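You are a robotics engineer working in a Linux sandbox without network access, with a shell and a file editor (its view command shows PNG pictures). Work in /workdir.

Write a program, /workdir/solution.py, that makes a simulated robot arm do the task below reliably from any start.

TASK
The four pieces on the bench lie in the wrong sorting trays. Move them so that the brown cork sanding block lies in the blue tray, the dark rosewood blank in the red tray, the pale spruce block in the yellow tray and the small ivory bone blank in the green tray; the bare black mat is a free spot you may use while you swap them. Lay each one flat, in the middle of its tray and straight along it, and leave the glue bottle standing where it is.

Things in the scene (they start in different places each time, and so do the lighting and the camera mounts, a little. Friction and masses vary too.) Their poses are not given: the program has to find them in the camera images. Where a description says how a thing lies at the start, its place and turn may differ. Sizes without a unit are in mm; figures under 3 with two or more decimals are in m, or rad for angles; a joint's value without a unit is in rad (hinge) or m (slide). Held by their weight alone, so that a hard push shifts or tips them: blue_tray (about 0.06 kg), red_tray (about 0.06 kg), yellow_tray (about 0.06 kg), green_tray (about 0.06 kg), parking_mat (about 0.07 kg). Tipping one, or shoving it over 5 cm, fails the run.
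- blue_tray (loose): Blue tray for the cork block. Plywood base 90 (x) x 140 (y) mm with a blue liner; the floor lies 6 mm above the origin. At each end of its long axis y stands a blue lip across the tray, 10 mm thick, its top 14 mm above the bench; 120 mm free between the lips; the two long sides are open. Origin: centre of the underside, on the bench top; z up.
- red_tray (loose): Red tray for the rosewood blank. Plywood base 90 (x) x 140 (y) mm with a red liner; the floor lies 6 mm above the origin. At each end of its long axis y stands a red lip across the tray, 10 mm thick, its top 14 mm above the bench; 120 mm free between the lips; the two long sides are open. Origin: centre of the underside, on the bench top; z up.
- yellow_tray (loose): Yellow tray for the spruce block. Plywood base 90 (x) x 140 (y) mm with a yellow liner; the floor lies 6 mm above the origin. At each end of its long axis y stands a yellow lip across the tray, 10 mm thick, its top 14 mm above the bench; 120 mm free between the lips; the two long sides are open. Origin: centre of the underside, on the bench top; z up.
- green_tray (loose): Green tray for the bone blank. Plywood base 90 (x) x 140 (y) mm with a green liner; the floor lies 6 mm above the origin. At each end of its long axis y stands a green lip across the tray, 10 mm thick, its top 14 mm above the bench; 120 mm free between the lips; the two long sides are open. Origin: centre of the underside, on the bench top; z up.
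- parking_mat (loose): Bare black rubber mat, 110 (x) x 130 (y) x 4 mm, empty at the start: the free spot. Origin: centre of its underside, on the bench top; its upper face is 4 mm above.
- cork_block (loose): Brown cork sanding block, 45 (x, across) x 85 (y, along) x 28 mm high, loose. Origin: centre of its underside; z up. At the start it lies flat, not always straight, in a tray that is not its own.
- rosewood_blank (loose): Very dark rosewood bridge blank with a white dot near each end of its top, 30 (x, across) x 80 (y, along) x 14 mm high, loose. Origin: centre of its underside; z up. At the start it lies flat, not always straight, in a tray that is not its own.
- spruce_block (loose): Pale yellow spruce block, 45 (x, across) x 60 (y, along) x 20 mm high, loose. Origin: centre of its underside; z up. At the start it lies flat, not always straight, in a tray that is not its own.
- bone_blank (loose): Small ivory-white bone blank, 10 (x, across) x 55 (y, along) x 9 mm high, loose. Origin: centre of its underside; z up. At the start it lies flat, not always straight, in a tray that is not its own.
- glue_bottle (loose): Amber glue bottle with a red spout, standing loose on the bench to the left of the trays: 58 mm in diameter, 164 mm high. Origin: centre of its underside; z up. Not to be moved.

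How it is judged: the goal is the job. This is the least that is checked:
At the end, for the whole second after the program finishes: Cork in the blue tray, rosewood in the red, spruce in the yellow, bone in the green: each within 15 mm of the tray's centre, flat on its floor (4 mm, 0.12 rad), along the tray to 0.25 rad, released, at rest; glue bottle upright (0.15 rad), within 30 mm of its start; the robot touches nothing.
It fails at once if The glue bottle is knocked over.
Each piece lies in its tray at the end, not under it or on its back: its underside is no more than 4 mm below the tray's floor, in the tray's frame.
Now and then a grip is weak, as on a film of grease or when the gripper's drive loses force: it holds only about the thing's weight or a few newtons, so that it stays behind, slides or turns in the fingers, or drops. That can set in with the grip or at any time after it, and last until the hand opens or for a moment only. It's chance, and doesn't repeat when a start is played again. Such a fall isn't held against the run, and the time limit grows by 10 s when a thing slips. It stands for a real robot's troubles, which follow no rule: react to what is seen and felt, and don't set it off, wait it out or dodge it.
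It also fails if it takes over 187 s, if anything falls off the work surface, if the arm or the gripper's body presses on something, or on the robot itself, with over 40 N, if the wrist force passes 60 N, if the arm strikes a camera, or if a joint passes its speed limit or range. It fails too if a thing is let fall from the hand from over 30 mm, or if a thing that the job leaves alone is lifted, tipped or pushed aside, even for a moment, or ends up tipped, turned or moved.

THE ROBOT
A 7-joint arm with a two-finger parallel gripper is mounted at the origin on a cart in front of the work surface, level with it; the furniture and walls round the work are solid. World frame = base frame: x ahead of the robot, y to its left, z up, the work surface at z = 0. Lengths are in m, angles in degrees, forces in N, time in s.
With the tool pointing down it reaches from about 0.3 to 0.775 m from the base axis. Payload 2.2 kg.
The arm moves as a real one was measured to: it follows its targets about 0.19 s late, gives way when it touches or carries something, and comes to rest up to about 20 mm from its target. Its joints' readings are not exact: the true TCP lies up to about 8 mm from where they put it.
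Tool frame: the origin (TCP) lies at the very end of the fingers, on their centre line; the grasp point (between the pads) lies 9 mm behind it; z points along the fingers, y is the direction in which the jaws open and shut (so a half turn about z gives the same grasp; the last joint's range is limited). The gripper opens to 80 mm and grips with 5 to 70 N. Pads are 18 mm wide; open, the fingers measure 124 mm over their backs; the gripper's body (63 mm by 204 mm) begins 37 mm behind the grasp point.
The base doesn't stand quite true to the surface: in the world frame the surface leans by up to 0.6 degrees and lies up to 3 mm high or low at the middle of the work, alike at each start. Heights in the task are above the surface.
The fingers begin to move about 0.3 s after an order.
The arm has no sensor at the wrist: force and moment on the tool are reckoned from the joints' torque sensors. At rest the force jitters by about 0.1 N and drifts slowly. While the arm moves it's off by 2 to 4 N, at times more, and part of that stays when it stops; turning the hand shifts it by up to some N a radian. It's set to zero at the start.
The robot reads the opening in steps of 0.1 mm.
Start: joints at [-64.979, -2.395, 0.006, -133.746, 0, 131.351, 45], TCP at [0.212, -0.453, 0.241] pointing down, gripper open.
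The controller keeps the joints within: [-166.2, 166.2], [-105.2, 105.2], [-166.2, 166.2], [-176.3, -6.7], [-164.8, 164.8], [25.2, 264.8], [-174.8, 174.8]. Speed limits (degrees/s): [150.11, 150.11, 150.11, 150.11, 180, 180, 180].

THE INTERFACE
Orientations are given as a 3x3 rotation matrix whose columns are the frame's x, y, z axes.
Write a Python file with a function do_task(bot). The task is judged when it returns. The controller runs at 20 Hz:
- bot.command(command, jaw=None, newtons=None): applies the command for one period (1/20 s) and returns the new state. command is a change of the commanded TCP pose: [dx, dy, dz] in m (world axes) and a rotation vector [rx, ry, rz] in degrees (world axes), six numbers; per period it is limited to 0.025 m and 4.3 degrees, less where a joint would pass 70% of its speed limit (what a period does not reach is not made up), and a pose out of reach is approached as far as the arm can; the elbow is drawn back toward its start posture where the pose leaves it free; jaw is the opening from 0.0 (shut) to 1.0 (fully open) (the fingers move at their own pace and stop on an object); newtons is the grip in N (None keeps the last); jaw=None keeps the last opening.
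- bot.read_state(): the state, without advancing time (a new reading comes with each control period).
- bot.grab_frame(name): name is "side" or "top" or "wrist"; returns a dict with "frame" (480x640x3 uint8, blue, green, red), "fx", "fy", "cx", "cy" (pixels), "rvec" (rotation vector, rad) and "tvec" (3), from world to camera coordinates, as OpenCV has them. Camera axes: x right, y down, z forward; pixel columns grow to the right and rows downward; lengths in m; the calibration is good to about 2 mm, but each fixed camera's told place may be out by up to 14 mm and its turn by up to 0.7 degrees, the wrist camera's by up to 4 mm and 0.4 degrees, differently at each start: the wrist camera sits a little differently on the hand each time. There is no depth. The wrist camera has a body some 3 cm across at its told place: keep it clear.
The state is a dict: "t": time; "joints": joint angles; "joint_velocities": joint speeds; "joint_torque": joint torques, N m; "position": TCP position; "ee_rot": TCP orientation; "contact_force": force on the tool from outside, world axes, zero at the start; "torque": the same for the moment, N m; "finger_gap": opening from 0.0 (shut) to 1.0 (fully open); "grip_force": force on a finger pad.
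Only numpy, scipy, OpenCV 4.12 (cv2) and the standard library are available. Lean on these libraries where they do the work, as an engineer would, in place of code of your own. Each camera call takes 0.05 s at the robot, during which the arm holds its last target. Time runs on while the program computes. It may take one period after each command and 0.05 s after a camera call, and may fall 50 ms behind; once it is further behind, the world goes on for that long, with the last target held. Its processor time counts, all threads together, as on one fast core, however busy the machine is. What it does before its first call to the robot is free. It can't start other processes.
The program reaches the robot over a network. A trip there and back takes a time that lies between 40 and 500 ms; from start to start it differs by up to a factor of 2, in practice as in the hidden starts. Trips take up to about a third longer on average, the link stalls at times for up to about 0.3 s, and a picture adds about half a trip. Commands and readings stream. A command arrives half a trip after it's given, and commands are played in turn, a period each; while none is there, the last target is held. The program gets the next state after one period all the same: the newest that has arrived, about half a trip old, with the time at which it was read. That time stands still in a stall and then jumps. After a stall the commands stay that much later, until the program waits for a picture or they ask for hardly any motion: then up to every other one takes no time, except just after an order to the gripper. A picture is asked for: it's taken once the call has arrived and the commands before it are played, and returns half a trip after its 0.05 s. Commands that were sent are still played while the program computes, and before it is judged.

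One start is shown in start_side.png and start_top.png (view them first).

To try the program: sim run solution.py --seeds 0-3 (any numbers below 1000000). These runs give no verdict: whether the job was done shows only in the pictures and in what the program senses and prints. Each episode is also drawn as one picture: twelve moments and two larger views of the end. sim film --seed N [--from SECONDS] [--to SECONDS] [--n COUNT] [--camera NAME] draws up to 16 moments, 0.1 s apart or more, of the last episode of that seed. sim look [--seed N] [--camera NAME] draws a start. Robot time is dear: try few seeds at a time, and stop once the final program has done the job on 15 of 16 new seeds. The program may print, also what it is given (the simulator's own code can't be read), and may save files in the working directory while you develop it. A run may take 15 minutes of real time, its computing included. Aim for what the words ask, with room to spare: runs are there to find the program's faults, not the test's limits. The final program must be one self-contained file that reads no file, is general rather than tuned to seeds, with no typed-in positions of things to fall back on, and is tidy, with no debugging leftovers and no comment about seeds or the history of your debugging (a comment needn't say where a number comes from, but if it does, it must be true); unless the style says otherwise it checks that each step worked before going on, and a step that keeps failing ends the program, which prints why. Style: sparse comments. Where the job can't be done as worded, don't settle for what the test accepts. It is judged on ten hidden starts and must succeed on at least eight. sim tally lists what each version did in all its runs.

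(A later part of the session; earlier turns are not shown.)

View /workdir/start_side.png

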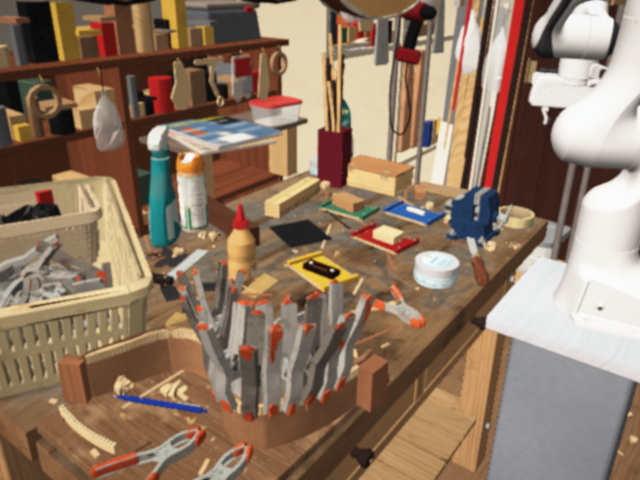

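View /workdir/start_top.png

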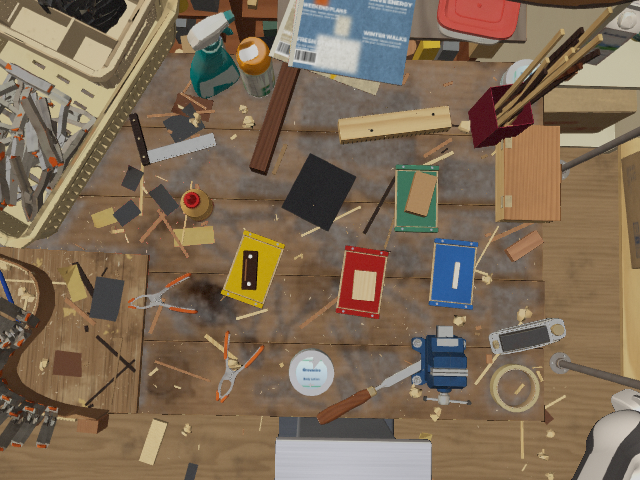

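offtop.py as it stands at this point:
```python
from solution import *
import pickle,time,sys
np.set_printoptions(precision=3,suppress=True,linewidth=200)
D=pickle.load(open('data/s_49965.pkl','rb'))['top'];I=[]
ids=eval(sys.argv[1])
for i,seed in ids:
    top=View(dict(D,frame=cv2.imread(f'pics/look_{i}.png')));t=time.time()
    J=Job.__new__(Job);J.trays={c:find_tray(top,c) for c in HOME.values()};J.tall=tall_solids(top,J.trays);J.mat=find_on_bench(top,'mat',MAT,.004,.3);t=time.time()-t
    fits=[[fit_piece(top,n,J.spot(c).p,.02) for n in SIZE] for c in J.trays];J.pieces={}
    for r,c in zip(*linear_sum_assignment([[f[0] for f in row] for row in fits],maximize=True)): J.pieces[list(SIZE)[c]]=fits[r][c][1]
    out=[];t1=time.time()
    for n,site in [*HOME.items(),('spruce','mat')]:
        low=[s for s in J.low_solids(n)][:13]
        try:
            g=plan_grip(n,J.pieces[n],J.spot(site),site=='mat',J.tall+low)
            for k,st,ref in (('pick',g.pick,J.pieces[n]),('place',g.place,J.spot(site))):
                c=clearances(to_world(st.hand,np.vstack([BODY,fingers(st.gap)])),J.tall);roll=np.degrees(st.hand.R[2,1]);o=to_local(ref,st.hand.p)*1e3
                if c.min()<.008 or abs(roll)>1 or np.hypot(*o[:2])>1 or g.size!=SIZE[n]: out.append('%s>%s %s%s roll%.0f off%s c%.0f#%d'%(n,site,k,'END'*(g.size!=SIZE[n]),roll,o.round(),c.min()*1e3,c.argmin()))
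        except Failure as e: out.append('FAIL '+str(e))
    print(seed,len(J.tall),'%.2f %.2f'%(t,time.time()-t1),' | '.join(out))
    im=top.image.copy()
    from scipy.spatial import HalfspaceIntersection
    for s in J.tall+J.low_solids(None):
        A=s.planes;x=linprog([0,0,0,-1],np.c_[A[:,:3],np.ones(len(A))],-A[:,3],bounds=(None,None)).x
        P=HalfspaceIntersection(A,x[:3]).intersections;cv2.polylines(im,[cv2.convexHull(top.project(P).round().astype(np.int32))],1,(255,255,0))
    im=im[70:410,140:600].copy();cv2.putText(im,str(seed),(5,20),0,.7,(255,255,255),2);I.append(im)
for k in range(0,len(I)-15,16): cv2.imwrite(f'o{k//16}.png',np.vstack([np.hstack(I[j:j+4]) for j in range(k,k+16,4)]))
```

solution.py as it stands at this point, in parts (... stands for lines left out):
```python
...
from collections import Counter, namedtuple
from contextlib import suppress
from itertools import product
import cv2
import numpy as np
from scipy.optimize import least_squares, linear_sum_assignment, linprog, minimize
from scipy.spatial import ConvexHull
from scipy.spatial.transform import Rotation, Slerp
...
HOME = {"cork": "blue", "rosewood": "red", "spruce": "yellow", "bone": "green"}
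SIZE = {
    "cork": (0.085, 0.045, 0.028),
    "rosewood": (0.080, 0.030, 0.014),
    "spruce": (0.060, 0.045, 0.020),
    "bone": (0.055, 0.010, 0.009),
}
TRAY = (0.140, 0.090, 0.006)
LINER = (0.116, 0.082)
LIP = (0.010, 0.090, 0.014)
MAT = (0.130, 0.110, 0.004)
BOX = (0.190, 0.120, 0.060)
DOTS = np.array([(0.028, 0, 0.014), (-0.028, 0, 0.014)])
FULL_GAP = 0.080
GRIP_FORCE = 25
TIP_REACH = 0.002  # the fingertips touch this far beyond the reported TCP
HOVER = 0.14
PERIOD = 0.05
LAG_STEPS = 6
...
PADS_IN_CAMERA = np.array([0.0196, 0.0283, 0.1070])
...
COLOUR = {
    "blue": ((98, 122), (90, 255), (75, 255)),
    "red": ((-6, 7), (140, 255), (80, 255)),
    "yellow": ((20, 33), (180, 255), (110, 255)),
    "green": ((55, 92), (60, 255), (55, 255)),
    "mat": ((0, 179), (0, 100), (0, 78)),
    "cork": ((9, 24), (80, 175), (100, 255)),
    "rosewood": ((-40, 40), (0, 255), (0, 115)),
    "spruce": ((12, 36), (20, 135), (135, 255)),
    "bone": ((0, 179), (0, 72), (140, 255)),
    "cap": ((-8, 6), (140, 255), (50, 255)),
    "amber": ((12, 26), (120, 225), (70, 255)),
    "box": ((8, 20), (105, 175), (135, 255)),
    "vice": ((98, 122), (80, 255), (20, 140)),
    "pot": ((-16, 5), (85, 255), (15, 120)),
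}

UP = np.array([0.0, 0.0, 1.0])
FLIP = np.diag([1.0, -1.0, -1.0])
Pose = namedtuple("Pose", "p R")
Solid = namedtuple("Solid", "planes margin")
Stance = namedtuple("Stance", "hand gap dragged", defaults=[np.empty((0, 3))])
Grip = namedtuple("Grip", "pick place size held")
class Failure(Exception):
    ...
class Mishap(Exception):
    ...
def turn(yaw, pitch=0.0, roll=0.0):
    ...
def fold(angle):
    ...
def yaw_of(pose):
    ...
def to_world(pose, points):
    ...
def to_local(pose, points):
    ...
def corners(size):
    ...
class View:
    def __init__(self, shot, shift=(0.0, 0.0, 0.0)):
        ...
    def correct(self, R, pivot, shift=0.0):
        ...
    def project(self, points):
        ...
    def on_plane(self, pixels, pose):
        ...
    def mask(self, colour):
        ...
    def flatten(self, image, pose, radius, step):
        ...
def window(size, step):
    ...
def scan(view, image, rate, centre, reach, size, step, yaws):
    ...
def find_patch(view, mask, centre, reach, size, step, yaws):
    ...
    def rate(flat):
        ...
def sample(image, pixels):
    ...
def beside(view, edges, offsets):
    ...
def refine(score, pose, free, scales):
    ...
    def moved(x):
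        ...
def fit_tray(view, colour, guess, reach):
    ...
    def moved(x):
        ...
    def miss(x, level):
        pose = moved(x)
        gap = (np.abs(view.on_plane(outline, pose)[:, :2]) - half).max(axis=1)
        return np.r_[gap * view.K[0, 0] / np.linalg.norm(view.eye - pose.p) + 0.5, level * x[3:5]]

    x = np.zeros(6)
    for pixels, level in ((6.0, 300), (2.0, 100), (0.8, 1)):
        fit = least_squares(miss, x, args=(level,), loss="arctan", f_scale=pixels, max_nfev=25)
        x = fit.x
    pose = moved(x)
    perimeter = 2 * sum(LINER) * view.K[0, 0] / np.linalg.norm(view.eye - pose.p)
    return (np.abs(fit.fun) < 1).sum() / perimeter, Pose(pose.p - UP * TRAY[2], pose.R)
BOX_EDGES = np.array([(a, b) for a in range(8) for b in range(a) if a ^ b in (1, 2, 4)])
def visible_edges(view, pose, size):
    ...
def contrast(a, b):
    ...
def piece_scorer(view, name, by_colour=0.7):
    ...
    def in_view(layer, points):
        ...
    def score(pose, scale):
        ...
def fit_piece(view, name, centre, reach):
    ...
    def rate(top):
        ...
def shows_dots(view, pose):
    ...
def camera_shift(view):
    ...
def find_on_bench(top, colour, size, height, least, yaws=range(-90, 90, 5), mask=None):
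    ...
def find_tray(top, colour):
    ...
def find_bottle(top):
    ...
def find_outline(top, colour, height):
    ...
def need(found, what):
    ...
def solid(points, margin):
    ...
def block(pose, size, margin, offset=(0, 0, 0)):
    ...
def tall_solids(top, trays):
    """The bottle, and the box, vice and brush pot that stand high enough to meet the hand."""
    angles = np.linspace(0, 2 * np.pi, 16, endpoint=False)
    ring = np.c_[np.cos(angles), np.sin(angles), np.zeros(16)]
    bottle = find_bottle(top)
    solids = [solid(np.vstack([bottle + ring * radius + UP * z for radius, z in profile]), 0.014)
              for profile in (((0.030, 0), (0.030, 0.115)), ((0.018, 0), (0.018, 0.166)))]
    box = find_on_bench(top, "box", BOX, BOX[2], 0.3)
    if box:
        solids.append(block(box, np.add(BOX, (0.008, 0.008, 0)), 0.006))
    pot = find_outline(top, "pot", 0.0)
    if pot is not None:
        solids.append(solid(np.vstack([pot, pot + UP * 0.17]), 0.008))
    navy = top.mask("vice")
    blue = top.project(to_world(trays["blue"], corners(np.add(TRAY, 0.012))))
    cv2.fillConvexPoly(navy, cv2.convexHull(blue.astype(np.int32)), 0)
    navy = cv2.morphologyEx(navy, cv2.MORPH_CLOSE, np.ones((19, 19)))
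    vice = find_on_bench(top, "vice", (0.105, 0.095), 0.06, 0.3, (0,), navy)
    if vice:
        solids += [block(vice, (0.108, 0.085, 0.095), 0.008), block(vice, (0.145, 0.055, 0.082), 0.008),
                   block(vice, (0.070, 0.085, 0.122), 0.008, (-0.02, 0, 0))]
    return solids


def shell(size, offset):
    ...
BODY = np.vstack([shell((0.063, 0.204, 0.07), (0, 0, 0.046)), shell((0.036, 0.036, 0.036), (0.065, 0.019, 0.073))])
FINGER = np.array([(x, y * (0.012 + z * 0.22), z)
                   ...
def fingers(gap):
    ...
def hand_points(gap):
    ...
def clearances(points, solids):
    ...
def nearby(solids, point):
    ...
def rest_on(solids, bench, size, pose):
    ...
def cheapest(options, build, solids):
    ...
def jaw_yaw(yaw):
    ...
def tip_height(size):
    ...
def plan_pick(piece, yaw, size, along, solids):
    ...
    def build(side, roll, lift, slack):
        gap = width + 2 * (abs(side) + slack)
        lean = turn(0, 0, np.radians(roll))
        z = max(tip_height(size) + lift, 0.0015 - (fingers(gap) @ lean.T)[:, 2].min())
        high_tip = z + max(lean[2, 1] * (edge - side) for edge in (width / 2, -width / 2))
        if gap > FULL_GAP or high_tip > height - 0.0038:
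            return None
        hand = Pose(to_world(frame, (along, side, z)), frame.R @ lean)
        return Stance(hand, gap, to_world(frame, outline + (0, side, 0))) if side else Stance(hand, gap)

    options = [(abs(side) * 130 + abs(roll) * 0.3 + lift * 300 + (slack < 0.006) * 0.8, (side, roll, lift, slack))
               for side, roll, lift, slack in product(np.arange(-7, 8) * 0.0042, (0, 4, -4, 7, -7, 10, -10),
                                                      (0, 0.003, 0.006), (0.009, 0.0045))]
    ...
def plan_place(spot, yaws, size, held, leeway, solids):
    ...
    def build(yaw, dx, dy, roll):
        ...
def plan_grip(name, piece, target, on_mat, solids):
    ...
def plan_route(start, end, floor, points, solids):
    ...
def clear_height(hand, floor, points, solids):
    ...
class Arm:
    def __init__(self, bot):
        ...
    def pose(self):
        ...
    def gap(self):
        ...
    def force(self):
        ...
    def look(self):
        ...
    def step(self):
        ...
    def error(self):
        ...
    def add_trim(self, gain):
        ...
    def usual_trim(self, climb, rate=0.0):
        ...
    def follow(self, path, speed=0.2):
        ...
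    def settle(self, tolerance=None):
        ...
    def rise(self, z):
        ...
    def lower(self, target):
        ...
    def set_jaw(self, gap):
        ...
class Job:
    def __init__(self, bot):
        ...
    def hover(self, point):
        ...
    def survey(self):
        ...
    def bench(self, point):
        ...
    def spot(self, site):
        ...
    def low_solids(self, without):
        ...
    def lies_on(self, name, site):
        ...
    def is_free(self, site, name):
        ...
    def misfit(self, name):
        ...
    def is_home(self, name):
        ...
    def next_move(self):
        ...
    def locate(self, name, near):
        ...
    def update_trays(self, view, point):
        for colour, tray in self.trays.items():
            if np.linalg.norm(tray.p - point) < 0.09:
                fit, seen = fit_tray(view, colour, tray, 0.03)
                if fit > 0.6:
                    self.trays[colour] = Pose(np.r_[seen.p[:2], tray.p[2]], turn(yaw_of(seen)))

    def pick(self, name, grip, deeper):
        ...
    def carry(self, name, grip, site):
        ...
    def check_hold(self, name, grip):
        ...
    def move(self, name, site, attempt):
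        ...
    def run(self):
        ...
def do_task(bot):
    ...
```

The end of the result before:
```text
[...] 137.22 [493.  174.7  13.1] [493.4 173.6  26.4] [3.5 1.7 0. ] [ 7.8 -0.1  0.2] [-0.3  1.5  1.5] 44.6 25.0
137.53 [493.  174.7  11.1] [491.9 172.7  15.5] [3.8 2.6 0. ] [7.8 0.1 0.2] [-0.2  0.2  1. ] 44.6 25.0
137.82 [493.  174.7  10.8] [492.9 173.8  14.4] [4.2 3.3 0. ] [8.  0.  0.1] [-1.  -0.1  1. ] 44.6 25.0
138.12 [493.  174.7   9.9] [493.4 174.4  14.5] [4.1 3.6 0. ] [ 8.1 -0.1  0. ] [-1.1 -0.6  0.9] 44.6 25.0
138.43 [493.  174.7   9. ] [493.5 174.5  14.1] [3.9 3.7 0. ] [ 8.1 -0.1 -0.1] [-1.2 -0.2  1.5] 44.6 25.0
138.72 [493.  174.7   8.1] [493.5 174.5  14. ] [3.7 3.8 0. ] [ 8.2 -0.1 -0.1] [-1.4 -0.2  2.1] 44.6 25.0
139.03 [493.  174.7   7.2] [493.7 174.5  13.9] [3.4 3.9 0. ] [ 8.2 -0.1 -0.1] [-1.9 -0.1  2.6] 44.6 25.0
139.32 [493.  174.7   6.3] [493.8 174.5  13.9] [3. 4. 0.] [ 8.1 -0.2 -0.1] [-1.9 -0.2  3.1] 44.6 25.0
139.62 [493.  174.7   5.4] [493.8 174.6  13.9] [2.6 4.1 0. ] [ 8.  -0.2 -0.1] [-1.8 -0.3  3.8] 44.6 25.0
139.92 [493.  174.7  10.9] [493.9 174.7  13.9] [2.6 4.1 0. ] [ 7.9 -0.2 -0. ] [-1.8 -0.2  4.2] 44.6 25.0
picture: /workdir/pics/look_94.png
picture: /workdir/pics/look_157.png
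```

```bash
cd /workdir; python3 - <<'E'
s=open('solution.py').read()
def rep(a,b):
    global s
    assert s.count(a)>=1,a
    s=s.replace(a,b)
rep("                if fit > 0.6:\n","                if fit > 0.6 and abs(seen.p[2] - tray.p[2]) < 0.004:\n")
rep('''    pose = moved(x)
    perimeter''','''    pose = moved(x)
    if np.linalg.norm(pose.R[:2, 2]) > 0.1:
        return 0.0, guess
    perimeter''')
open('solution.py','w').write(s)
E
sed -i 's/if c.min()<.008 or abs(roll)>1 or np.hypot(\*o\[:2\])>1 or g.size!=SIZE\[n\]/if c.min()<.005 or c[0]<.012 or abs(roll)>9 or np.hypot(*o[:2])>5 or g.size!=SIZE[n]/; s/im=im\[70:410,140:600\]/im=im[70:410,140:600]/' offtop.py
OMP_NUM_THREADS=1 python3 offtop.py "[(i,i+6) for i in range(94,158)]" | awk 'NF>4||$2!=7'; python3 -c "
import cv2,numpy as np
I=[cv2.resize(cv2.imread(f'o{k}.png'),None,fx=.55,fy=.55,interpolation=cv2.INTER_AREA) for k in range(4)];cv2.imwrite('m.png',np.vstack([np.hstack(I[:2]),np.hstack(I[2:])]))"
```

View /workdir/m.png

```text
100 6 0.35 0.02 
102 7 0.26 0.05 bone>green pickEND roll0 off[0. 0. 2.] c56#2 | bone>green placeEND roll0 off[0. 0. 3.] c78#0
109 7 0.26 0.02 bone>green pick roll0 off[-0.  8.  3.] c6#2
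115 7 0.26 0.18 rosewood>red place roll20 off[-0. -4. 16.] c14#0 | bone>green pick roll0 off[ -0. -25.   2.] c16#0
124 7 0.34 0.03 cork>blue pick roll0 off[-0.  8. 11.] c11#5
125 6 0.30 0.02 
138 6 0.34 0.03 
141 7 0.29 0.08 cork>blue pick roll-4 off[ 0.  8. 11.] c8#5
142 7 0.25 0.05 cork>blue pick roll0 off[ 9.  0. 11.] c136#4 | cork>blue place roll0 off[ 9.  0. 11.] c12#5
146 7 0.31 0.03 rosewood>red pick roll0 off[-0. -8.  3.] c15#0 | bone>green pick roll0 off[-6.  0.  3.] c21#2 | bone>green place roll0 off[-6.  0.  3.] c14#0
151 7 0.31 0.02 bone>green pick roll0 off[0. 8. 2.] c10#2
152 7 0.30 0.03 rosewood>red pick roll0 off[0. 8. 3.] c7#2
159 7 0.27 0.03 spruce>mat pick roll0 off[-7. -0.  8.] c103#2 | spruce>mat place roll0 off[-5. -4.  8.] c16#0
162 7 0.34 0.60 FAIL cannot find room for the hand to move the rosewood | bone>green pickEND roll0 off[ 0. -5.  3.] c163#0 | bone>green placeEND roll-20 off[-5. -8. 20.] c14#0
```

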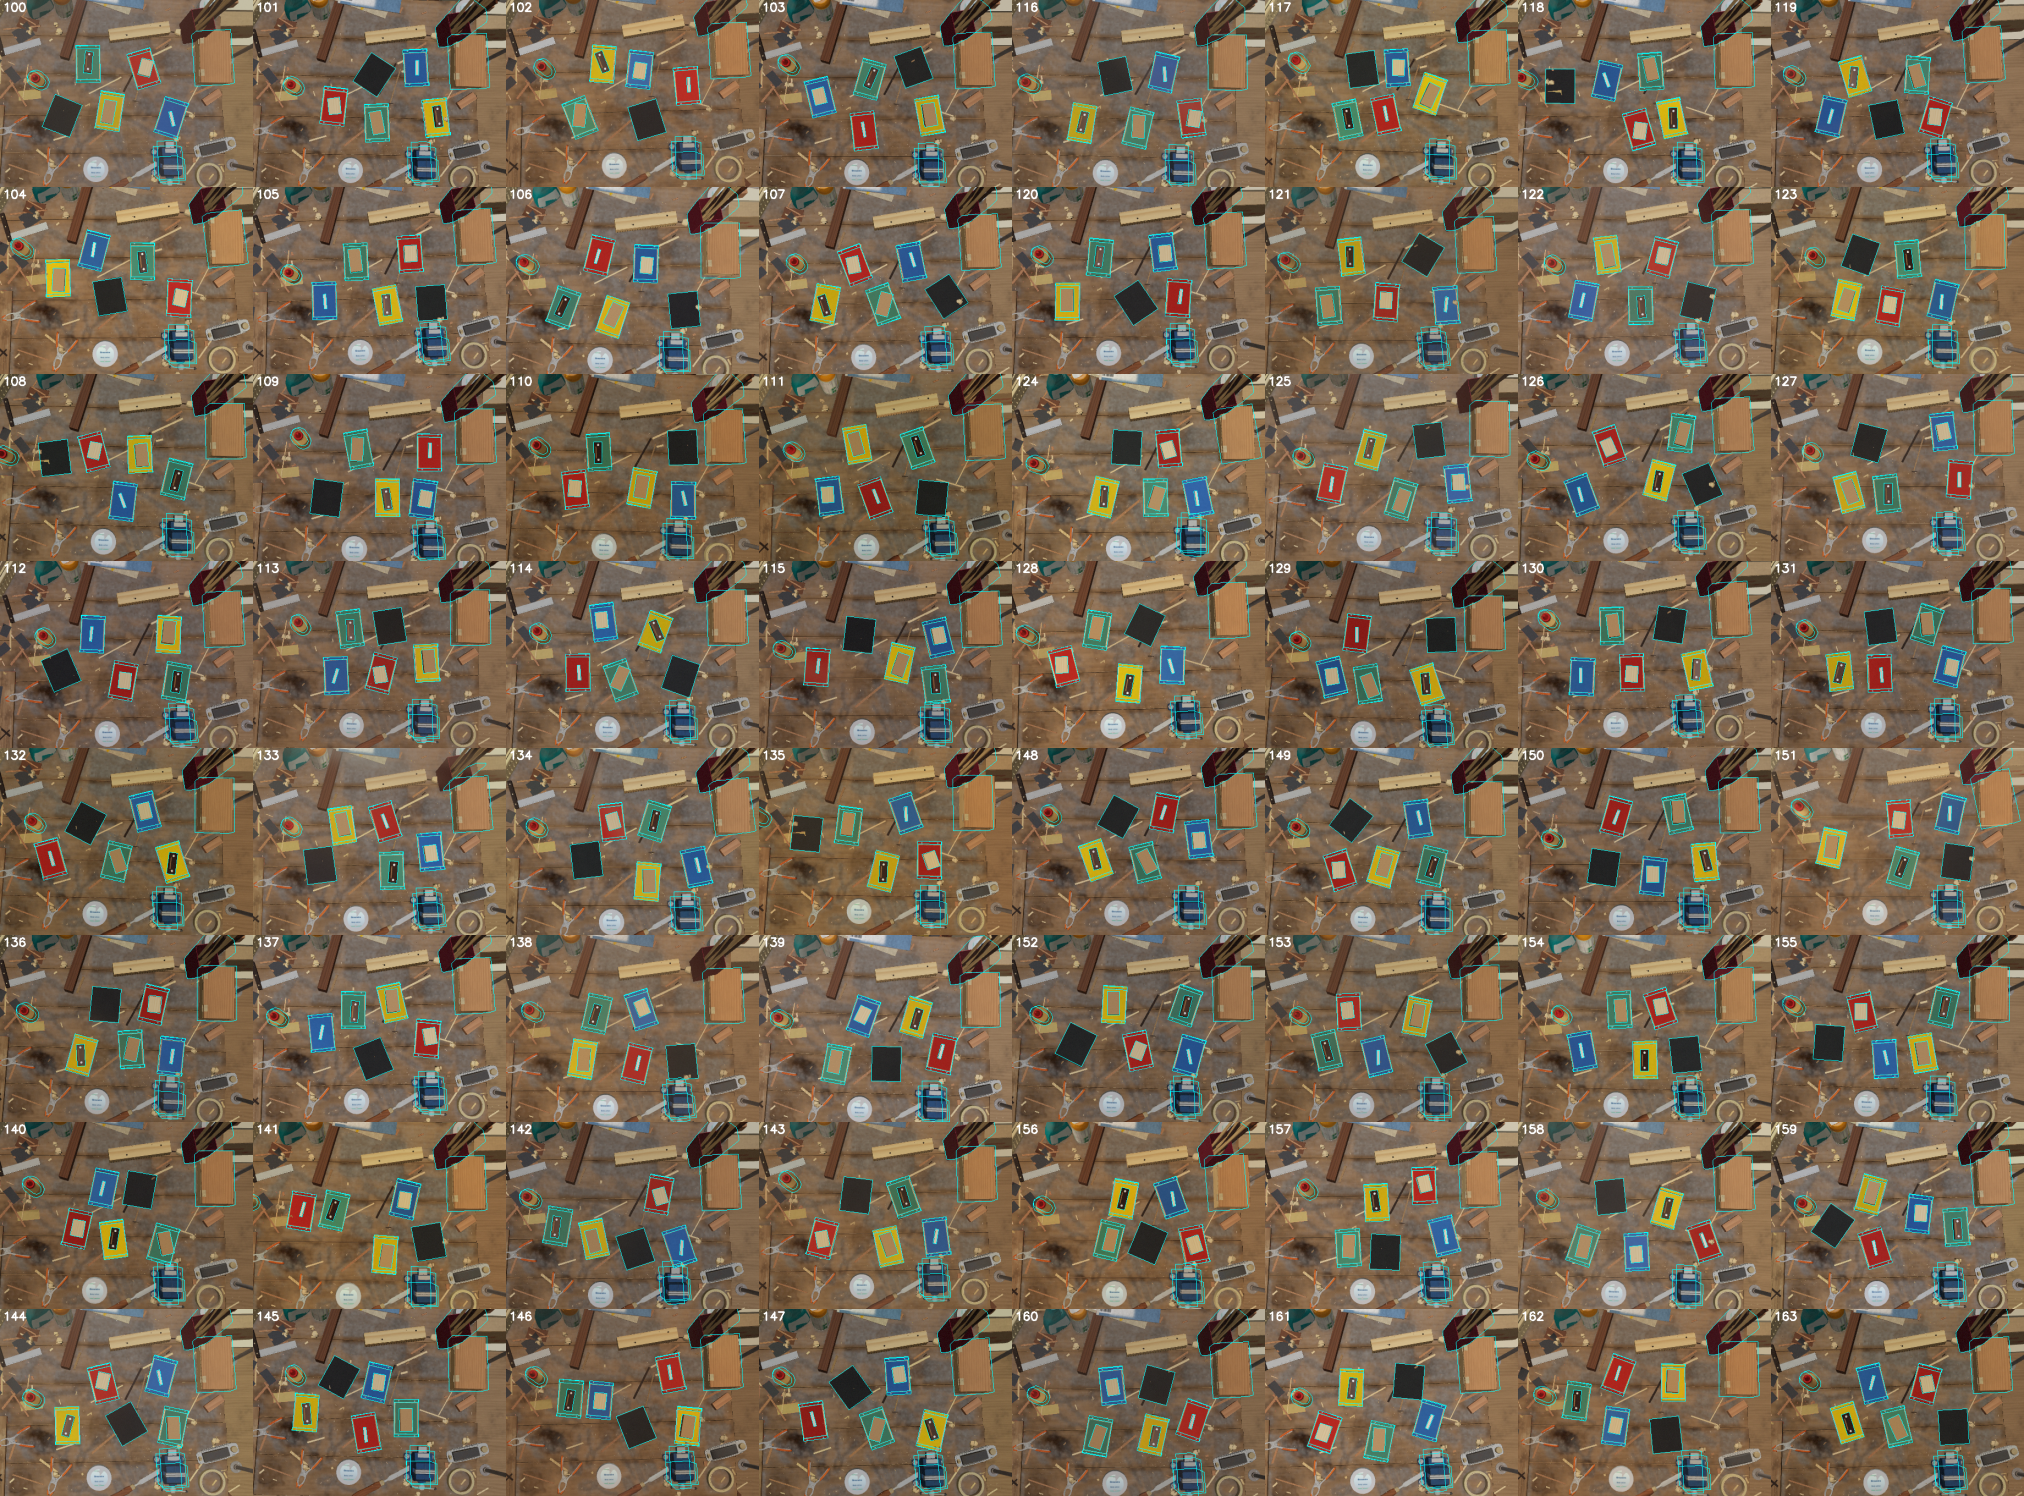

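```bash
cd /workdir; python3 - <<'E'
s=open('solution.py').read()
s=s.replace("(0.009, 0.0045))]","(0.009, 0.0038))]").replace('"box": ((8, 20), (105, 175), (135, 255))','"box": ((8, 20), (92, 175), (135, 255))').replace('"pot": ((-16, 5), (85, 255), (15, 120))','"pot": ((-16, 5), (70, 255), (15, 120))')
open('solution.py','w').write(s)
from solution import *
import pickle
D=pickle.load(open('data/s_49965.pkl','rb'))['top'];o=[]
for i in [*range(8,44),*range(94,158)]:
    top=View(dict(D,frame=cv2.imread(f'pics/look_{i}.png')));T={c:find_tray(top,c) for c in HOME.values()};b=find_bottle(top)
    box=find_on_bench(top,'box',BOX,.06,.3);pot=find_outline(top,'pot',0)
    o.append((i,min(np.linalg.norm(t.p-b) for t in T.values())*1e3,np.degrees(yaw_of(box)),*( (pot.min(0)-box.p)[:2]*1e3 if pot is not None else (np.nan,)*2),(pot.max(0)-box.p)[1]*1e3 if pot is not None else np.nan))
o=np.array(o);np.set_printoptions(precision=0,suppress=True,linewidth=200)
for k in range(1,6): print(np.sort(o[:,k])[[0,1,2,3,4,50,-5,-4,-3,-2,-1]])
E
OMP_NUM_THREADS=1 python3 offtop.py "[(156,162),(145,151)]"
```

```text
[109. 114. 126. 131. 131. 188. 285. 293. 302. 315. 324.]
[-2. -2. -2. -2. -2.  1.  6.  6.  8.  8.  9.]
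[58. 59. 59. 59. 60. 64. 75. 78. nan nan nan]
[-42. -42. -41. -40. -29. -23.  23.  26.  nan  nan  nan]
[ 85.  88.  92.  93.  93. 113. 125. 133.  nan  nan  nan]
162 7 0.33 0.69 rosewood>red pick roll4 off[ -0. -21.   5.] c3#0 | bone>green pickEND roll0 off[ 0. -5.  3.] c163#0 | bone>green placeEND roll-20 off[-5. -8. 20.] c14#0
151 7 0.30 0.04 bone>green pick roll0 off[-0. 17.  2.] c6#2
```

```bash
cd /workdir; sed -i 's/box = find_on_bench(top, "box", BOX, BOX\[2\], 0.3)/box = find_on_bench(top, "box", BOX, BOX[2], 0.3, (0,))/' solution.py; sed -n '/- motion/,$p' solution.py; awk 'length>120' solution.py; cat solution.py hook.py > dbg.py; sim run dbg.py --seeds 162,142 | grep -v 'lower False\|hold'
```

```text
# ---------------------------------------------------------------- motion

class Arm:
    def __init__(self, bot):
        self.bot = bot
        self.state = bot.read_state()
        self.sent = Pose(np.array(self.state["position"]), np.array(self.state["ee_rot"]))
        self.shift = camera_shift(View(bot.grab_frame("wrist")))
        self.lean = np.eye(3)
        self.goal = self.pose
        self.trim = np.zeros(6)
        self.jaw = FULL_GAP
        self.holding = None
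        self.sinking = False
        self.velocity = np.zeros(3)
        self.stale = 0

    @property
    def pose(self):
        return Pose(self.state["position"] - UP * TIP_REACH, self.lean @ self.state["ee_rot"] @ FLIP)

    @property
    def gap(self):
        return self.state["finger_gap"] * FULL_GAP

    @property
    def force(self):
        return np.array(self.state["contact_force"])

    def look(self):
        return View(self.bot.grab_frame("wrist"), self.shift).correct(self.lean, self.pose.p)

    def step(self):
        p = self.goal.p + UP * TIP_REACH + self.trim[:3]
        R = Rotation.from_rotvec(self.trim[3:]).as_matrix() @ self.lean.T @ self.goal.R @ FLIP
        spin = Rotation.from_matrix(R @ self.sent.R.T).as_rotvec(degrees=True)
        state = self.bot.command(np.r_[p - self.sent.p, spin], jaw=self.jaw / FULL_GAP, newtons=GRIP_FORCE)
        elapsed = state["t"] - self.state["t"]
        self.stale = 0 if elapsed > 0 else self.stale + 1
        if elapsed > PERIOD / 2:
            self.velocity = (state["position"] - self.state["position"]) / elapsed
        self.state, self.sent = state, Pose(p, R)
        if self.holding and self.gap < self.holding - 0.004:
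            self.holding = None
            raise Mishap("it slipped from the fingers")

    def error(self):
        pose = self.pose
        return np.r_[self.goal.p - pose.p, Rotation.from_matrix(self.goal.R @ pose.R.T).as_rotvec()]

    def add_trim(self, gain):
        if not self.stale:
            limit = np.repeat([0.025, 0.05], 3)
            self.trim = np.clip(self.trim + np.multiply(gain, self.error()), -limit, limit)

    def usual_trim(self, climb, rate=0.0):
        """Joint friction pulls the hand toward the base as it sinks, and outward and down as it rises."""
        outward = self.goal.p * (1, 1, 0) / np.linalg.norm(self.goal.p[:2])
        shift = 0.003 * (1 + climb) * UP - (0.005 * climb + 0.028 * max(rate, 0)) * outward
        return np.r_[shift, 0.01 * climb * np.cross(UP, outward)]

    def follow(self, path, speed=0.2):
        """Pass through the poses with a smooth start and stop."""
        path = [self.goal, *path]
        points = np.array([pose.p for pose in path])
        turns = Rotation.from_matrix([pose.R for pose in path])
        legs = np.hypot(np.linalg.norm(np.diff(points, axis=0), axis=1) / speed,
                        (turns[1:] * turns[:-1].inv()).magnitude() / 0.7)
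        clock = np.r_[0, np.cumsum(legs + 1e-6)]
        u = np.linspace(0, 1, int((clock[-1] + 0.35) / PERIOD) + 1)[1:]
        times = np.minimum((1 - np.cos(np.pi * u)) / 2, 1) * clock[-1]
        heading = (points[-1] - points[0]) / (np.linalg.norm(points[-1] - points[0]) + 0.001)
        calm, self.sinking = self.force, heading[2] < -0.8
        for t, R in zip(times, Slerp(clock, turns)(times).as_matrix()):
            p = np.array([np.interp(t, clock, axis) for axis in points.T])
            self.trim += 0.3 * (self.usual_trim(heading[2], (p[2] - self.goal.p[2]) / PERIOD) - self.trim)
            self.goal = Pose(p, R)
            self.step()
            calm += 0.05 * (self.force - calm)
            if heading[2] < 0.8 and (calm - self.force) @ heading > 18:
                self.goal = Pose(self.pose.p, self.goal.R)
                raise Mishap("the hand met something")

    def settle(self, tolerance=None):
        """Come to rest and, given a tolerance, trim away the error that friction leaves."""
        for count in range(50):
            self.step()
            if count < LAG_STEPS or self.stale or np.linalg.norm(self.velocity) > 0.018:
                continue
            if tolerance is None or np.linalg.norm(self.error()[:3] * (1, 1, 0.4)) < tolerance:
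                return
            self.add_trim(0.1)
        if np.linalg.norm(self.error()[:3]) > (0.025 if tolerance is None else 0.008):
            raise Mishap("the arm did not reach its target")

    def rise(self, z):
        if z > self.goal.p[2]:
            self.follow([Pose(np.r_[self.goal.p[:2], z], self.goal.R)], 0.15)

    def lower(self, target):
        """Sink to the target or until something is felt; returns whether something was."""
        z, calm = self.goal.p[2] + self.trim[2], self.force[2]
        self.trim[2] = 0
        if not self.sinking:
            self.trim = self.usual_trim(-1)
        waited = arrived = 0
        for count in range(160):
            left = self.pose.p[2] - target.p[2]
            if self.force[2] - calm > 4.5 or not self.holding and self.state["grip_force"] > 0.15:
                self.goal = Pose(np.r_[target.p[:2], self.pose.p[2] - 0.001], target.R)
                return True
            if arrived > 3 or z < target.p[2] - 0.02:
                break
            if left < 0.0008:
                arrived += not self.stale
            elif z > target.p[2] + 0.0005:
                z -= np.clip(0.25 * (z - target.p[2]), 0.0005, 0.0025) * (self.stale < 2)
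            elif not self.stale:
                waited += 1
                if waited > LAG_STEPS and self.velocity[2] > -0.006:
                    z -= 0.0006 if self.holding else np.clip(0.12 * left, 0.0002, 0.0005)
            self.goal = Pose(np.r_[target.p[:2], z], target.R)
            if count > LAG_STEPS + 2:
                self.add_trim((0.08, 0.08, 0, 0.05, 0.05, 0.05))
            self.step()
        return False

    def set_jaw(self, gap):
        """Order an opening and wait until the fingers reach it or stop on something."""
        self.jaw = gap
        gaps = []
        for _ in range(60):
            self.step()
            if not self.stale:
                gaps.append(self.gap)
            stopped = len(gaps) > 8 and np.ptp(gaps[-4:]) < 0.0003 and gap < self.gap
            if abs(self.gap - gap) < 0.0012 or stopped and (self.state["grip_force"] > 3 or len(gaps) > 30):
                return


# ---------------------------------------------------------------- the job

class Job:
    def __init__(self, bot):
        self.arm = Arm(bot)
        self.top = View(bot.grab_frame("top"))
        self.trays = {colour: find_tray(self.top, colour) for colour in HOME.values()}
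        self.tall = tall_solids(self.top, self.trays)
        self.drift = {colour: np.zeros(3) for colour in self.trays}
        self.pieces = {}
        self.mat = None

    def hover(self, point):
        """Take a picture from above a point, with the camera centred on it sideways."""
        arm = self.arm
        end = Pose(point + (0, -0.012, 0), np.eye(3))
        route = plan_route(arm.goal, end, HOVER, hand_points(FULL_GAP), self.tall)
        if np.linalg.norm(route[-1].p - arm.goal.p) > 0.025:
            arm.rise(route[0].p[2])
            arm.jaw = FULL_GAP
            above = np.linspace(arm.goal.p[2] - route[0].p[2], 0, len(route))
            arm.follow([Pose(pose.p + UP * extra, pose.R) for pose, extra in zip(route, above)])
        arm.settle()
        return arm.look()

    def survey(self):
        """Measure the trays and pieces from close by, and register the top camera to them."""
        arm, rough, sightings = self.arm, dict(self.trays), {}
        first = min(rough.values(), key=lambda tray: np.linalg.norm(tray.p - arm.goal.p))
        arm.follow([Pose(np.r_[first.p[:2], arm.goal.p[2]], np.eye(3))], 0.25)
        while len(sightings) < len(rough):
            colour = min(rough.keys() - sightings, key=lambda c: np.linalg.norm(rough[c].p - arm.goal.p))
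            view = self.hover(rough[colour].p)
            fit, tray = fit_tray(view, colour, rough[colour], 0.045)
            if fit < 0.55:
                view = self.hover(tray.p + (0.03, 0, 0))
                fit, tray = fit_tray(view, colour, rough[colour], 0.045)
            if fit < 0.45:
                raise Failure(f"cannot measure the {colour} tray")
            sightings[colour] = (view, arm.pose.p, tray)

        # The trays lie level, so their common slant is the hand's own.
        normal = np.median([tray.R[:, 2] for _, _, tray in sightings.values()], axis=0)
        arm.lean = Rotation.from_rotvec(np.cross(normal, UP)).as_matrix()
        fits = []
        for colour, (view, tcp, tray) in sightings.items():
            self.trays[colour] = Pose(tcp + arm.lean @ (tray.p - tcp), turn(yaw_of(tray)))
            view.correct(arm.lean, tcp)
            fits.append([fit_piece(view, name, self.spot(colour).p, 0.025) for name in SIZE])
        for row, column in zip(*linear_sum_assignment([[f[0] for f in row] for row in fits], maximize=True)):
            (score, pose), name = fits[row][column], list(SIZE)[column]
            self.pieces[name] = need(pose if score > 0.3 else None, f"the {name}")

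        seen, true = (np.array([trays[c].p for c in rough]) for trays in (rough, self.trays))
        a, b = ((points - points.mean(axis=0)) @ (1, 1j, 0) for points in (seen, true))
        ratio = np.vdot(a, b) / np.vdot(a, a)
        centre = seen.mean(axis=0)
        shift = (true.mean(axis=0) - centre) * (1, 1, 0) + (abs(ratio) - 1) * (self.top.eye - centre)
        self.top.correct(turn(np.angle(ratio)), centre, shift)
        self.tall = tall_solids(self.top, self.trays)
        for s in self.tall:
            s.planes[:, 3] -= s.planes[:, 2] * true[:, 2].max()
        mat = need(find_on_bench(self.top, "mat", MAT, MAT[2], 0.3), "the mat")
        self.mat = Pose(mat.p + UP * self.bench(mat.p), mat.R)

    def bench(self, point):
        spots = np.array([tray.p for tray in self.trays.values()])
        return np.average(spots[:, 2], weights=1 / (np.sum((spots - point) ** 2, axis=1) + 1e-4))

    def spot(self, site):
        pose, height = (self.mat, MAT[2]) if site == "mat" else (self.trays[site], TRAY[2])
        return Pose(pose.p + UP * height, pose.R)

    def low_solids(self, without):
        solids = [block(self.mat, MAT, 0.001)]
        for tray in self.trays.values():
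            solids.append(block(tray, TRAY, 0.001))
            solids += [block(tray, LIP, 0.004, (end * (TRAY[0] - LIP[0]) / 2, 0, 0)) for end in (1, -1)]
        return solids + [block(pose, SIZE[name], 0.004) for name, pose in self.pieces.items() if name != without]

    def lies_on(self, name, site):
        half = np.array(MAT if site == "mat" else TRAY)[:2] / 2 - 0.003
        points = to_local(self.spot(site), to_world(self.pieces[name], shell(SIZE[name], 0)))
        return (np.abs(points[:, :2]) < half).all(axis=1).any()

    def is_free(self, site, name):
        return not any(self.lies_on(other, site) for other in SIZE if other != name)

    def misfit(self, name):
        piece, tray = self.pieces[name], self.spot(HOME[name])
        return np.linalg.norm(piece.p - tray.p), abs(fold(yaw_of(piece) - yaw_of(tray)))

    def is_home(self, name):
        distance, angle = self.misfit(name)
        return distance < 0.009 and angle < 0.12

    def next_move(self):
        astray = sorted((name for name in SIZE if not self.is_home(name)),
                        key=lambda name: np.linalg.norm(self.pieces[name].p - self.arm.goal.p))
        for name in astray:
            if self.is_free(HOME[name], name):
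                return name, HOME[name]
        for site, name in product(("mat", *self.trays), ("spruce", "cork", "bone", "rosewood")):
            in_the_way = any(self.lies_on(name, HOME[other]) for other in astray if other != name)
            if in_the_way and self.is_free(site, None):
                return name, site
        raise Failure("there is no free spot to swap the pieces")

    def locate(self, name, near):
        """Find a piece again after handling it, widening the search if it is not where expected."""
        best = (0.0, None, None)
        for dx, dy in ((0, 0), (0, 0.1), (-0.09, 0), (0, -0.1), (0.09, 0)):
            centre = np.array([near[0] + dx, near[1] + dy, self.bench(near) + MAT[2]])
            view = self.hover(centre * min(1, 0.72 / np.linalg.norm(centre)))
            score, pose = fit_piece(view, name, centre, 0.075)
            if score > 0.2:
                self.update_trays(view, pose.p)
                for _ in range(2):
                    pose = rest_on(self.low_solids(name), self.bench(pose.p), SIZE[name], pose)
                    score, pose = refine(piece_scorer(view, name), pose, (0, 1, 3), (5, 2))
            best = max(best, (score, pose, view), key=lambda f: f[0])
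            if score > 0.45:
                break
        score, pose, view = best
        self.pieces[name] = need(pose if score > 0.3 else None, f"the {name} again")
        if name == "rosewood" and not shows_dots(view, pose):
            raise Failure("the rosewood lies on its back, and this program cannot turn it over")

    def update_trays(self, view, point):
        for colour, tray in self.trays.items():
            if np.linalg.norm(tray.p - point) < 0.09:
                fit, seen = fit_tray(view, colour, tray, 0.03)
                if fit > 0.6 and abs(seen.p[2] - tray.p[2]) < 0.004:
                    self.trays[colour] = Pose(np.r_[seen.p[:2], tray.p[2]], turn(yaw_of(seen)))

    def pick(self, name, grip, deeper):
        arm, piece, hand = self.arm, self.pieces[name], grip.pick.hand
        route = plan_route(arm.goal, hand, HOVER, hand_points(FULL_GAP), self.tall)
        arm.jaw = grip.pick.gap
        arm.follow(route)
        arm.follow([Pose(hand.p + UP * (grip.size[2] / 2 + 0.022), hand.R)], 0.13)
        arm.settle(0.003)

        # A second look from close by takes out the error that grows with viewing distance.
        score = piece_scorer(arm.look(), name, by_colour=0.15)
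        quality, seen = refine(score, piece, (0, 1, 3), (14, 6, 2))
        drift = seen.p - piece.p
        if quality < 0.3 or np.linalg.norm(drift) > 0.012:
            raise Mishap("it is not under the hand")
        for colour, tray in self.trays.items():
            if np.linalg.norm(piece.p - tray.p) < 0.03:
                self.drift[colour] = drift
        target = hand.p + drift - UP * deeper
        if arm.lower(Pose(target, hand.R)):
            # Fingertips that rest on a tray would drag it along as they close.
            target[2] = arm.pose.p[2] + 0.0015
            arm.rise(target[2] + 0.012)
            arm.settle()
            if target[2] > hand.p[2] + 0.006 or arm.lower(Pose(target, hand.R)):
                raise Mishap("the fingers were stopped on the way down")
        arm.set_jaw(0.0)
        if abs(arm.gap - grip.size[1]) > 0.0035:
            raise Mishap("the fingers did not close on it")
        if name == "bone" and arm.gap < SIZE[name][2]:
            print("The bone feels too narrow: it may have rolled onto its side.")
        arm.holding = grip.size[1]

    def carry(self, name, grip, site):
        arm = self.arm
        hand = Pose(grip.place.hand.p + self.drift.get(site, 0), grip.place.hand.R)
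        points = np.vstack([hand_points(grip.size[1]), shell(grip.size, grip.held)])
        floor = max(tray.p[2] for tray in self.trays.values()) + LIP[2] + 0.018 - grip.held[2]
        route = plan_route(arm.goal, hand, floor, points, self.tall + self.low_solids(name))
        arm.rise(route[0].p[2])
        arm.settle(0.005)
        self.check_hold(name, grip)
        arm.follow(route[1:], 0.12)
        arm.settle(0.004)
        if arm.goal.p[2] > hand.p[2] + 0.045:
            arm.follow([Pose(hand.p + UP * 0.03, hand.R)], 0.12)
            arm.settle(0.003)
        arm.lower(Pose(hand.p - UP * 0.002, hand.R))
        if arm.pose.p[2] > hand.p[2] + 0.025:
            raise Failure(f"the {name} cannot be lowered far enough to let it go")

    def check_hold(self, name, grip):
        arm = self.arm
        score, hand = piece_scorer(arm.look(), name, by_colour=0.15), arm.pose
        across = turn(0 if grip.size == SIZE[name] else np.pi / 2)
        scores = []
        for pitch in np.radians([0, 22, -22, 44, -44]):
            R = hand.R @ turn(0, pitch)
            pose = Pose(to_world(hand, UP * 0.006) + R @ (grip.held - UP * 0.006), R @ across)
            scores.append(refine(score, pose, (0, 1, 3), (16, 6))[0])
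        if max(scores) > scores[0] + 0.12:
            raise Mishap("it turned in the fingers")

    def move(self, name, site, attempt):
        arm, target = self.arm, self.spot(site)
        grip = plan_grip(name, self.pieces[name], target, site == "mat", self.tall + self.low_solids(name))
        try:
            self.pick(name, grip, 0.002 if attempt > 1 else 0.0)
            self.carry(name, grip, site)
        except Mishap as mishap:
            print(f"Moving the {name}: {mishap}.")
            if arm.holding:
                with suppress(Mishap):
                    arm.lower(Pose(np.r_[arm.goal.p[:2], self.bench(arm.goal.p) - grip.held[2]], arm.goal.R))
        near = arm.pose.p if arm.jaw == 0 else self.pieces[name].p
        arm.holding = None
        arm.set_jaw(min(max(grip.place.gap, arm.gap + 0.008), FULL_GAP))
        self.locate(name, near)
        for other in SIZE:
            if other != name and np.linalg.norm(self.pieces[other].p - self.pieces[name].p) < 0.08:
                self.locate(other, self.pieces[other].p)

    def run(self):
        self.survey()
        attempts = Counter()
        while not all(map(self.is_home, SIZE)):
            move = self.next_move()
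            if attempts[move] == 5:
                raise Failure("the {} would not go to its place ({}) in five attempts".format(*move))
            self.move(*move, attempts[move])
            attempts[move] += 1
        for name in SIZE:
            distance, angle = self.misfit(name)
            print(f"{name}: {distance * 1000:.1f} mm and {np.degrees(angle):.1f} degrees off in the {HOME[name]} tray")


def do_task(bot):
    try:
        Job(bot).run()
    except (Failure, Mishap) as reason:
        print(f"Stopped: {reason}.")
seed 162: ran (111.12 s, 2.46 s of it while the program computed)
  peaks (forces smoothed over 0.04 s; joint_speed as a share of its limit): {'wrist_N': 7.65, 'joint_speed': 0.35}
  printed:
     11.6 survey shift [-1.7 -3.8  0.7] lean [0.7 2.4 0. ] 7 [array([485.1, 114.9,  -1.6]), array([682.4, 104.5,   0.3]), array([ 654.8, -108.5,    0.5]), array([578.8, 265.3,  -0.6])]
     17.7  picked spruce gap 44.6 z -1.1 off [0. 0. 8.] rolls [0. 0.] drift [array([0., 3.])] q 0.75
     23.7   lower True err [ 0.4  0.4 -0.5] dF 7.2 n 38
     26.6 LOCATED spruce 0.82 [452.8 -82.4   3.6] [('mat', array([-2.1, -3.5,  0. ]))]
     32.9  picked cork gap 44.3 z -0.6 off [ 0.   0.  11.2] rolls [0. 0.] drift [array([1.1, 2.5])] q 0.67
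     38.8   lower True err [-0.9 -0.4  1.7] dF 4.9 n 24
     42.0 LOCATED cork 0.74 [484.6 114.9   4.4] [('blue', array([-0.4, -0.6, -0. ]))]
     48.1  picked spruce gap 44.5 z -0.9 off [0. 0. 8.] rolls [0. 0.] drift [] q 0.72
     52.8   lower True err [-1.  -0.6  2.2] dF 6.9 n 20
     55.8 LOCATED spruce 0.67 [ 653.8 -110.     6.5] [('yellow', array([-0.5, -1.4,  0. ]))]
     62.1  picked bone gap 9.7 z -1.2 off [0.  0.  2.5] rolls [0. 0.] drift [array([0.4, 2. ])] q 0.78
     68.8   lower True err [ 0.3  0.6 -0.8] dF 5.4 n 38
     71.7 LOCATED bone 0.89 [452.5 -82.5   3.6] [('mat', array([-2.4, -3.7,  0. ]))]
     78.9  picked rosewood gap 29.7 z -0.2 off [ -0.  -21.    5.1] rolls [4. 0.] drift [array([-0.3,  1. ])] q 0.78
     84.9   lower True err [1.1 0.2 1.7] dF 4.5 n 37
     88.2 LOCATED rosewood 0.76 [683.  103.8   6.3] [('red', array([ 0.8, -0. ,  0. ]))]
     96.5  picked bone gap 53.8 z -0.9 off [ 0.  -5.   2.5] rolls [  0.  -19.6] drift [] q 0.72
    109.7 LOCATED bone 0.83 [577.6 260.6   5.4] [('green', array([ 2.3, -4.3, -0. ]))]
    cork: 0.7 mm and 0.1 degrees off in the blue tray
    rosewood: 0.8 mm and 0.5 degrees off in the red tray
    spruce: 1.5 mm and 0.1 degrees off in the yellow tray
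    bone: 4.8 mm and 0.6 degrees off in the green tray
    109.7 min clear [ 3.3 15.1 76.  70.4  8.6 22.3 16.2] tray moved [0.6 0.4 0.5 2.9]
    log 454457
seed 142: ran (99.71 s, 1.72 s of it while the program computed)
  peaks (forces smoothed over 0.04 s; joint_speed as a share of its limit): {'wrist_N': 5.73, 'joint_speed': 0.28}
  printed:
     11.5 survey shift [1.7 2.5 0.2] lean [0.8 1.8 0. ] 7 [array([ 466.4, -202.8,   -1.2]), array([ 659.7, -125.9,    0.4]), array([491.9, 119.4,  -1. ]), array([538. , 256.7,  -0.6])]
     19.3  picked spruce gap 44.7 z -0.5 off [0. 0. 8.] rolls [0. 0.] drift [array([1.4, 1.5])] q 0.69
    Moving the spruce: it slipped from the fingers.
     23.3 LOCATED spruce 0.75 [ 653.  -131.2    6.4] [('red', array([-5.5, -6. , -0. ]))]
     28.4  picked spruce gap 44.6 z -0.5 off [0. 0. 8.] rolls [0. 0.] drift [array([1.9, 1.6])] q 0.70
     34.2   lower True err [ 0.4 -0.8  0.9] dF 9.4 n 34
     36.9 LOCATED spruce 0.78 [455.6 -40.1   3.3] [('mat', array([-2.3, -3.5, -0. ]))]
     43.2  picked rosewood gap 29.6 z -0.6 off [0. 0. 3.] rolls [0. 0.] drift [array([-0.5,  0.7])] q 0.75
     49.2   lower True err [-1.6 -0.8  7.3] dF 7.5 n 15
     52.1 LOCATED rosewood 0.70 [ 661.  -128.8    6.4] [('red', array([ 2. , -2.3, -0. ]))]
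     57.9  picked bone gap 9.6 z -0.7 off [0.  0.  2.5] rolls [0. 0.] drift [array([2.6, 3. ])] q 0.72
     65.5   lower True err [1.  0.3 1.4] dF 4.6 n 35
     68.5 LOCATED bone 0.78 [538.9 256.7   5.4] [('green', array([ 0.8,  0.5, -0. ]))]
     74.0  picked cork gap 44.3 z -0.7 off [ 0.   0.  11.2] rolls [0. 0.] drift [array([-0.3,  1.5])] q 0.64
     81.1   lower True err [ 0.1 -0.2  1.7] dF 4.7 n 37
     84.4 LOCATED cork 0.74 [ 466.5 -203.2    4.8] [('blue', array([ 0.2, -0.4, -0. ]))]
     90.0  picked spruce gap 44.5 z -0.7 off [0. 0. 8.] rolls [0. 0.] drift [] q 0.72
     95.0   lower True err [1.8 0.2 2. ] dF 4.6 n 38
     98.3 LOCATED spruce 0.69 [493.4 119.8   5. ] [('yellow', array([ 1.6, -0.2, -0. ]))]
    cork: 0.4 mm and 0.2 degrees off in the blue tray
    rosewood: 3.0 mm and 0.5 degrees off in the red tray
    spruce: 1.7 mm and 0.3 degrees off in the yellow tray
    bone: 0.9 mm and 0.2 degrees off in the green tray
     98.3 min clear [14.2 24.8 41.5 61.6 32.1 19.5 71.1] tray moved [0.2 0.4 0.3 0.3]
    log 456648
seed 142 drawn, picture: /workdir/pics/film_17_142.png
seed 162 drawn, picture: /workdir/pics/film_17_162.png
2 run
```

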